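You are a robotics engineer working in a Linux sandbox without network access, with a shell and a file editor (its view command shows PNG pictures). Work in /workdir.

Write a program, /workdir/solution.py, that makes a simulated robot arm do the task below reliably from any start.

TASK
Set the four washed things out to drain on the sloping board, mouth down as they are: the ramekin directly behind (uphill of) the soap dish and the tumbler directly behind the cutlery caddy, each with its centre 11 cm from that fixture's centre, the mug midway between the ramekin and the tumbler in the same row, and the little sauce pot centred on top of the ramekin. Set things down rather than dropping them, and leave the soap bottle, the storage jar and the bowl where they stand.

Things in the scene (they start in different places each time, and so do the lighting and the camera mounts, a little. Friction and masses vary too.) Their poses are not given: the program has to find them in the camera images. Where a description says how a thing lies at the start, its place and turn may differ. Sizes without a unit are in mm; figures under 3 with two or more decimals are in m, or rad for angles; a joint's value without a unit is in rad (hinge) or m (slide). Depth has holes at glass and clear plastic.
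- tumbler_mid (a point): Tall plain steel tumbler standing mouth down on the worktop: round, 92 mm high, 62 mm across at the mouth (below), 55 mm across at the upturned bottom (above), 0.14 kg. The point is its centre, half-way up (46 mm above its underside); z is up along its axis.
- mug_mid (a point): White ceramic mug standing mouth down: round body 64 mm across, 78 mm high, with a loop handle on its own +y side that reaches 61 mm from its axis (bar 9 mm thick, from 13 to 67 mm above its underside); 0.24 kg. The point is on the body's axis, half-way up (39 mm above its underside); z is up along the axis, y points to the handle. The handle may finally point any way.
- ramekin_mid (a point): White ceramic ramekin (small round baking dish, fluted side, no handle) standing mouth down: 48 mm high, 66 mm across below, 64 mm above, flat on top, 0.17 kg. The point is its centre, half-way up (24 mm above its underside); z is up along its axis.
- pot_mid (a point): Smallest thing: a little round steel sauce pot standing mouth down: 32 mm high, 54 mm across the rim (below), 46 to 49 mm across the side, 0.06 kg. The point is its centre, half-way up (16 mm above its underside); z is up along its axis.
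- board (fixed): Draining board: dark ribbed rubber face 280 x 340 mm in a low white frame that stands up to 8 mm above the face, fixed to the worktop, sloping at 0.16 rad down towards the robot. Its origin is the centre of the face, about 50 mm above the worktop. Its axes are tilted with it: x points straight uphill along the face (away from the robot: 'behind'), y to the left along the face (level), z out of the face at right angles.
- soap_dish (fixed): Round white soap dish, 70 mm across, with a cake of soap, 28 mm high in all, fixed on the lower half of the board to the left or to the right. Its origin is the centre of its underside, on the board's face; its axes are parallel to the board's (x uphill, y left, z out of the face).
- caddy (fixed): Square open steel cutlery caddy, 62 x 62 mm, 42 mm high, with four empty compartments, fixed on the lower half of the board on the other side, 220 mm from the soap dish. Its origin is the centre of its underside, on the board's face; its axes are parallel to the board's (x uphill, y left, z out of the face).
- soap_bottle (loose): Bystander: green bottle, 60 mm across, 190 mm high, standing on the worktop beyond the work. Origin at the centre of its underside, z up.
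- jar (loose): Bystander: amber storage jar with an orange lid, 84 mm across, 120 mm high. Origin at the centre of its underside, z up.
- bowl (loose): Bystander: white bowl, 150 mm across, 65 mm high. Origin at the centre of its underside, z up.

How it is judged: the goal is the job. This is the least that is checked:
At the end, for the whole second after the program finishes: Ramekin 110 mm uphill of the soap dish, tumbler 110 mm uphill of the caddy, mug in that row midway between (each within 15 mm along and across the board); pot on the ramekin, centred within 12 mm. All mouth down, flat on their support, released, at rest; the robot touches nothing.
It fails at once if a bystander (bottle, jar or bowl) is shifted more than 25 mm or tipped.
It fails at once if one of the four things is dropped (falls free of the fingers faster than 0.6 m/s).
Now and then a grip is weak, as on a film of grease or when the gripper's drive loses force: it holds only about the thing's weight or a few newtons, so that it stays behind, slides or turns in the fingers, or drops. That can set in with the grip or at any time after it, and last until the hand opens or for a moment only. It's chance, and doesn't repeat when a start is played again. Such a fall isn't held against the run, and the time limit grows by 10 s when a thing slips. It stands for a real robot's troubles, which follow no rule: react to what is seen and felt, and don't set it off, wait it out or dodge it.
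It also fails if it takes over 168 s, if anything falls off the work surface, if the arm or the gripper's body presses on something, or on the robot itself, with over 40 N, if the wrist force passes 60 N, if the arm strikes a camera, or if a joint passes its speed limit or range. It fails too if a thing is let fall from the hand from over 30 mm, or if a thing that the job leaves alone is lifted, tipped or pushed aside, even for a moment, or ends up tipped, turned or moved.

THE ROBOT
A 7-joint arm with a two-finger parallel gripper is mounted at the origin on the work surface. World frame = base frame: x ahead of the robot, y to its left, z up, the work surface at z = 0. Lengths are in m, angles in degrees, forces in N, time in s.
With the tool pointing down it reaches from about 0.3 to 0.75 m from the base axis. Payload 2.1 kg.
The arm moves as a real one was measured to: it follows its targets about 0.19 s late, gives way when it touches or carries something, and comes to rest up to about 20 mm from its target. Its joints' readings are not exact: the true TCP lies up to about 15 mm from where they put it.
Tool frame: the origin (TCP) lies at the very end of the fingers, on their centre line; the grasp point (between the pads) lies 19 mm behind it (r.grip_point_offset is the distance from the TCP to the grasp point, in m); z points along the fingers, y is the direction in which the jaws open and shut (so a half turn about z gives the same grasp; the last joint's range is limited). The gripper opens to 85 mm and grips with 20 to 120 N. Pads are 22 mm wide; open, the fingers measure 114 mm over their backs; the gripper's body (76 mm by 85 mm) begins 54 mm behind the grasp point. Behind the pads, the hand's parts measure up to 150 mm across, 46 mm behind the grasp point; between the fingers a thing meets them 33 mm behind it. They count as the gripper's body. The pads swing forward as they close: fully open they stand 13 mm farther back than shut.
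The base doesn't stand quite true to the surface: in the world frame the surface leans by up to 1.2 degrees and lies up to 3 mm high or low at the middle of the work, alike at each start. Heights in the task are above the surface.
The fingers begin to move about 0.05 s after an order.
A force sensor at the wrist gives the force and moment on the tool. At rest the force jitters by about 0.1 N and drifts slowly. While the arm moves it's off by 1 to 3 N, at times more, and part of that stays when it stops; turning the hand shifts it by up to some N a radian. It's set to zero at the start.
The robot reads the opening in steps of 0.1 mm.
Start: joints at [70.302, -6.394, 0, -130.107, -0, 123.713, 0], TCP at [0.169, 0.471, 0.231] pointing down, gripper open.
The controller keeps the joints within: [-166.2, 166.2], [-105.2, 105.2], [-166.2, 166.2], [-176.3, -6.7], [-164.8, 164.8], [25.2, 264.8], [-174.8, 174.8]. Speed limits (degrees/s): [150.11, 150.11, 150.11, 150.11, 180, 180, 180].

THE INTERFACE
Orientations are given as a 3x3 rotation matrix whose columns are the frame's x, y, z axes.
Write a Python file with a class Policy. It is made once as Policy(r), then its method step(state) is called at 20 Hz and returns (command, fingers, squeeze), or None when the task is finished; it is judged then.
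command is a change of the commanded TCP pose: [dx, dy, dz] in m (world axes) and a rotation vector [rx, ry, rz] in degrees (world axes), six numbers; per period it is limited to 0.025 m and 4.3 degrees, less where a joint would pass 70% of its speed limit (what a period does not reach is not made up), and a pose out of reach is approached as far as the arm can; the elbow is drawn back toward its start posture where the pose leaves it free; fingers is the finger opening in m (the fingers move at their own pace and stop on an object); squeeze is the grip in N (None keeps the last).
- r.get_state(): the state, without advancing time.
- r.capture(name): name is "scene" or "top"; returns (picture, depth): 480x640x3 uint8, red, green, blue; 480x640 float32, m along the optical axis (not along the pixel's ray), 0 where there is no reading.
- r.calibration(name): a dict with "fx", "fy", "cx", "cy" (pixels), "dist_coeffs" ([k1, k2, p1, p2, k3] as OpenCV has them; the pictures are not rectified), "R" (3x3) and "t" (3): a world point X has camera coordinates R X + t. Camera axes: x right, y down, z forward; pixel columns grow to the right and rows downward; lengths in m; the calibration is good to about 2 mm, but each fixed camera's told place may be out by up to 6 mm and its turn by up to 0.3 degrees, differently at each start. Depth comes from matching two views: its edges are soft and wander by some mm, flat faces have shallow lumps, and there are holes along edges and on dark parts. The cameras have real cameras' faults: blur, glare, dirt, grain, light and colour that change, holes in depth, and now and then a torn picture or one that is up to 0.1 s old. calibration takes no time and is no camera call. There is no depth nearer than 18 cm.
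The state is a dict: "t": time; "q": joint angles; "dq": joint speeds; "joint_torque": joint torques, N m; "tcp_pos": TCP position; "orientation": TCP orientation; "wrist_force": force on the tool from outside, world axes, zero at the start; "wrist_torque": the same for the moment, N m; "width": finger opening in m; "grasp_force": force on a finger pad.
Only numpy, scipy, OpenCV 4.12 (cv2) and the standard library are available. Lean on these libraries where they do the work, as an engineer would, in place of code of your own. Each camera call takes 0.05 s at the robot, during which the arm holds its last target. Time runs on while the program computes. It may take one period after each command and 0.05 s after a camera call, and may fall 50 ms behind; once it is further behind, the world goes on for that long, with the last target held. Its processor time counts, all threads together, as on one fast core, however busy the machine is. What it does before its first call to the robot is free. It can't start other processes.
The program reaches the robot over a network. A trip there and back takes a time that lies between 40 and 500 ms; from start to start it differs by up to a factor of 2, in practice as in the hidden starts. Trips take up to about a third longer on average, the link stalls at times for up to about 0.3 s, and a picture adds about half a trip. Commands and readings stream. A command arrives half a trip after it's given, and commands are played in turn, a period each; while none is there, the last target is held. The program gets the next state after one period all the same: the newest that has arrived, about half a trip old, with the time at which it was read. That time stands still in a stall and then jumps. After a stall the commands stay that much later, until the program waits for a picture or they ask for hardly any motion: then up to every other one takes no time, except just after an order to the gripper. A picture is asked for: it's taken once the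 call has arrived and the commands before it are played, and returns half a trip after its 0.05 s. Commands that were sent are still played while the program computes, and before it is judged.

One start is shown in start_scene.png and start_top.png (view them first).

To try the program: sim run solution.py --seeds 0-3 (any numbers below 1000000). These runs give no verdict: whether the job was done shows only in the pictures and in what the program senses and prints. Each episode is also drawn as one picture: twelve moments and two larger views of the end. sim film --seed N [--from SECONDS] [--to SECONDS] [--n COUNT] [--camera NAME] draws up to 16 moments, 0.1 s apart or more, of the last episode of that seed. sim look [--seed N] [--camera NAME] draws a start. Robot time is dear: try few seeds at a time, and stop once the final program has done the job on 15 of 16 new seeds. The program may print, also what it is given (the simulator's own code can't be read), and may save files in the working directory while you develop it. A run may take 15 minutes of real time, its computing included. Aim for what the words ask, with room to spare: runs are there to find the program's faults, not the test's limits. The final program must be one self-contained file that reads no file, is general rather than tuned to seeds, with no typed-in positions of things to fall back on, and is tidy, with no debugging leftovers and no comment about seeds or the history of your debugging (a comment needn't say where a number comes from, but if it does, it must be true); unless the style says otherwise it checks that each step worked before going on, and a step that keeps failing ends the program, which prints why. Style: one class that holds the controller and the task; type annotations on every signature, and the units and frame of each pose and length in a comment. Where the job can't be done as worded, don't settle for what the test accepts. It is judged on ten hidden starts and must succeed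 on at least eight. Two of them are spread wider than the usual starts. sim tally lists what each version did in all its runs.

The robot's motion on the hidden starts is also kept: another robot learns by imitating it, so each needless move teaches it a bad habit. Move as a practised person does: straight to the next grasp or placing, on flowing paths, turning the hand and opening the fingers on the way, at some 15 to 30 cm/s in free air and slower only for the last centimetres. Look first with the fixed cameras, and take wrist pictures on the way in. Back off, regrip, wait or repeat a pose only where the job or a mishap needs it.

View /workdir/start_scene.png

View /workdir/start_top.png

```bash
cd /workdir; ls -la; sim --help; sim run --help; sim look --help; nproc; python3 -V
```

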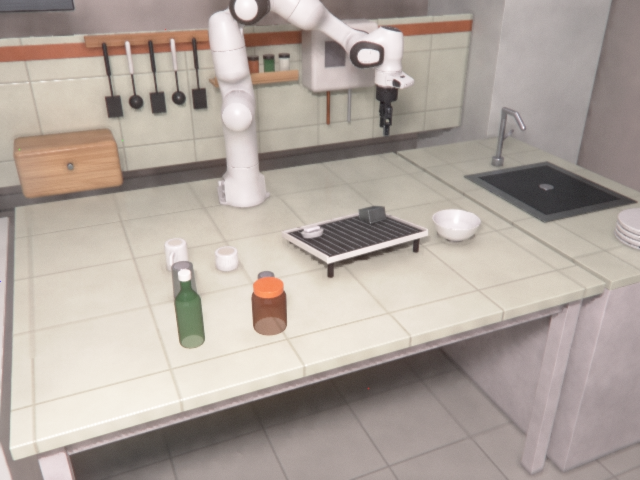

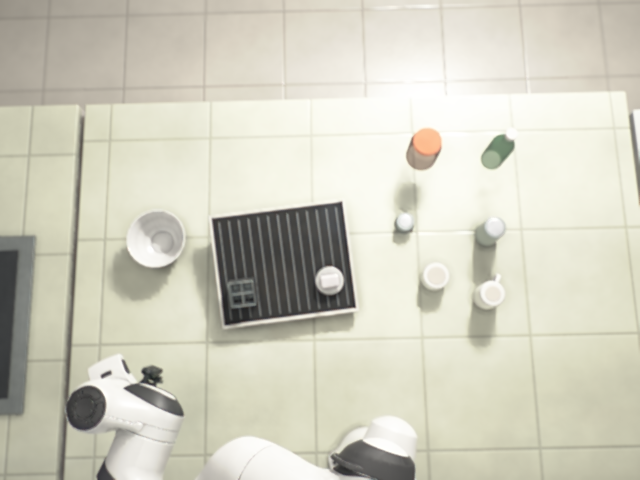

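```text
total 612
drwxr-xr-x  3 agent agent   4096 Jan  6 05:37 .
drwxr-xr-x 23 root  root    4096 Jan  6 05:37 ..
drwxr-xr-x  2 agent agent   4096 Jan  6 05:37 pics
-rw-r--r--  1 agent agent 384085 Jan  1  1970 start_scene.png
-rw-r--r--  1 agent agent 227588 Jan  1  1970 start_top.png
usage: sim [-h] {run,look,film,tally} ...

positional arguments:
  {run,look,film,tally}

options:
  -h, --help            show this help message and exit
usage: sim run [-h] [--seeds SEEDS] [--film] program

positional arguments:
  program

options:
  -h, --help     show this help message and exit
  --seeds SEEDS
  --film
usage: sim look [-h] [--seed SEED] [--camera CAMERA]

options:
  -h, --help       show this help message and exit
  --seed SEED
  --camera CAMERA
4
Python 3.13.15
```

```bash
cd /workdir; mkdir -p data; cat > cap.py <<'E'
import numpy as np, pickle, time, os
class Policy:
    def __init__(s, r):
        s.r=r
    def step(s, st):
        r=s.r
        d={'state':st}
        for n in ('top','scene'):
            d[n]=[r.capture(n) for _ in range(4)]
            d[n+'_cal']=r.calibration(n)
        k=len(os.listdir('data'))
        name='data/%d_%s.pkl'%(time.time()*1000, abs(hash(d['top'][0][0].tobytes()))%1000)
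        pickle.dump(d,open(name,'wb'))
        print(name, r.get_state()['t'], r.grip_point_offset, [a for a in dir(r) if a[0]!='_'])
        if k==0: print(st,d['top_cal'],d['scene_cal'])
        return None
E
time sim run cap.py --seeds 0-7; ls data pics
```

```text
seed 0: ran (4.07 s)
  peaks (forces smoothed over 0.04 s; joint_speed as a share of its limit): {'wrist_N': 0.04, 'joint_speed': 0.0}
  printed:
    data/1799214415707_286.pkl 2.6667 0.0187 ['Unreachable', 'calibration', 'capture', 'get_state', 'grip_point_offset']
seed 1: ran (4.18 s)
  peaks (forces smoothed over 0.04 s; joint_speed as a share of its limit): {'wrist_N': 0.04, 'joint_speed': 0.0}
  printed:
    data/1799214415839_424.pkl 2.775 0.0187 ['Unreachable', 'calibration', 'capture', 'get_state', 'grip_point_offset']
seed 2: ran (3.7 s)
  peaks (forces smoothed over 0.04 s; joint_speed as a share of its limit): {'wrist_N': 0.04, 'joint_speed': 0.0}
  printed:
    data/1799214415293_873.pkl 2.3167 0.0187 ['Unreachable', 'calibration', 'capture', 'get_state', 'grip_point_offset']
    {'t': 0.0, 'q': array([ 7.03021914e+01, -6.14246833e+00,  1.52392120e-04, -1.30143404e+02,
           -1.46942224e-04,  1.23708149e+02,  6.14471013e-05]), 'dq': array([ 0.11707248,  0.0730421 ,  0.10503678, -0.15543369,  0.08849992,
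            0.03786293, -0.00445378]), 'joint_torque': array([ -0.34030137, -27.28174139,  -0.47336452,  23.40511492,
             0.67318263,   2.54475394,   0.03450047]), 'tcp_pos': array([0.16827992, 0.47004668, 0.22882695]), 'orientation': array([[ 3.37052030e-01,  9.41484450e-01, -1.72010761e-03],
           [ 9.41472154e-01, -3.37056420e-01, -4.81186728e-03],
           [-5.11007153e-03,  2.41622333e-06, -9.99986943e-01]]), 'wrist_force': array([0., 0., 0.]), 'wrist_torque': array([ 0.00055434,  0.00289203, -0.00157511]), 'grasp_force': 0.0, 'width': 0.08539799999999999} {'fx': 590.0, 'fy': 590.0, 'cx': 324.4, 'cy': 246.8, 'dist_coeffs': array([0., 0., 0., 0., 0.]), 'R': array([[-0.07623481, -0.99704172,  0.00980096],
           [-0.97687999,  0.07271697, -0.2010416 ],
           [ 0.19973417, -0.02490073, -0.97953367]]), 't': array([0.10531483, 0.54317481, 1.47627052])} {'fx': 605.4, 'fy': 605.4, 'cx': 328.0, 'cy': 245.0, 'dist_coeffs': array([0.0334, 0.    , 0.    , 0.    , 0.    ]), 'R': array([[ 0.40072075,  0.91563396, -0.03220762],
           [ 0.41423913, -0.21242006, -0.88503314],
           [-0.81720795,  0.34130949, -0.46441254]]), 't': array([-0.27571441, -0.16570741,  2.20052278])}
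seed 3: ran (4.52 s)
  peaks (forces smoothed over 0.04 s; joint_speed as a share of its limit): {'wrist_N': 0.04, 'joint_speed': 0.0}
  printed:
    data/1799214415664_598.pkl 3.1 0.0187 ['Unreachable', 'calibration', 'capture', 'get_state', 'grip_point_offset']
seed 4: ran (3.81 s)
  peaks (forces smoothed over 0.04 s; joint_speed as a share of its limit): {'wrist_N': 0.04, 'joint_speed': 0.0}
  printed:
    data/1799214423195_873.pkl 2.425 0.0187 ['Unreachable', 'calibration', 'capture', 'get_state', 'grip_point_offset']
seed 5: ran (4.56 s)
  peaks (forces smoothed over 0.04 s; joint_speed as a share of its limit): {'wrist_N': 0.04, 'joint_speed': 0.0}
  printed:
    data/1799214423859_918.pkl 3.1417 0.0187 ['Unreachable', 'calibration', 'capture', 'get_state', 'grip_point_offset']
seed 6: ran (4.35 s)
  peaks (forces smoothed over 0.04 s; joint_speed as a share of its limit): {'wrist_N': 0.04, 'joint_speed': 0.0}
  printed:
    data/1799214423747_684.pkl 2.9417 0.0187 ['Unreachable', 'calibration', 'capture', 'get_state', 'grip_point_offset']
seed 7: ran (3.68 s)
  peaks (forces smoothed over 0.04 s; joint_speed as a share of its limit): {'wrist_N': 0.04, 'joint_speed': 0.0}
  printed:
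    data/1799214423813_473.pkl 2.3 0.0187 ['Unreachable', 'calibration', 'capture', 'get_state', 'grip_point_offset']
8 run
data:
1799214415293_873.pkl
1799214415664_598.pkl
1799214415707_286.pkl
1799214415839_424.pkl
1799214423195_873.pkl
1799214423747_684.pkl
1799214423813_473.pkl
1799214423859_918.pkl

pics:

real	0m16.595s
user	0m0.021s
sys	0m0.008s
```

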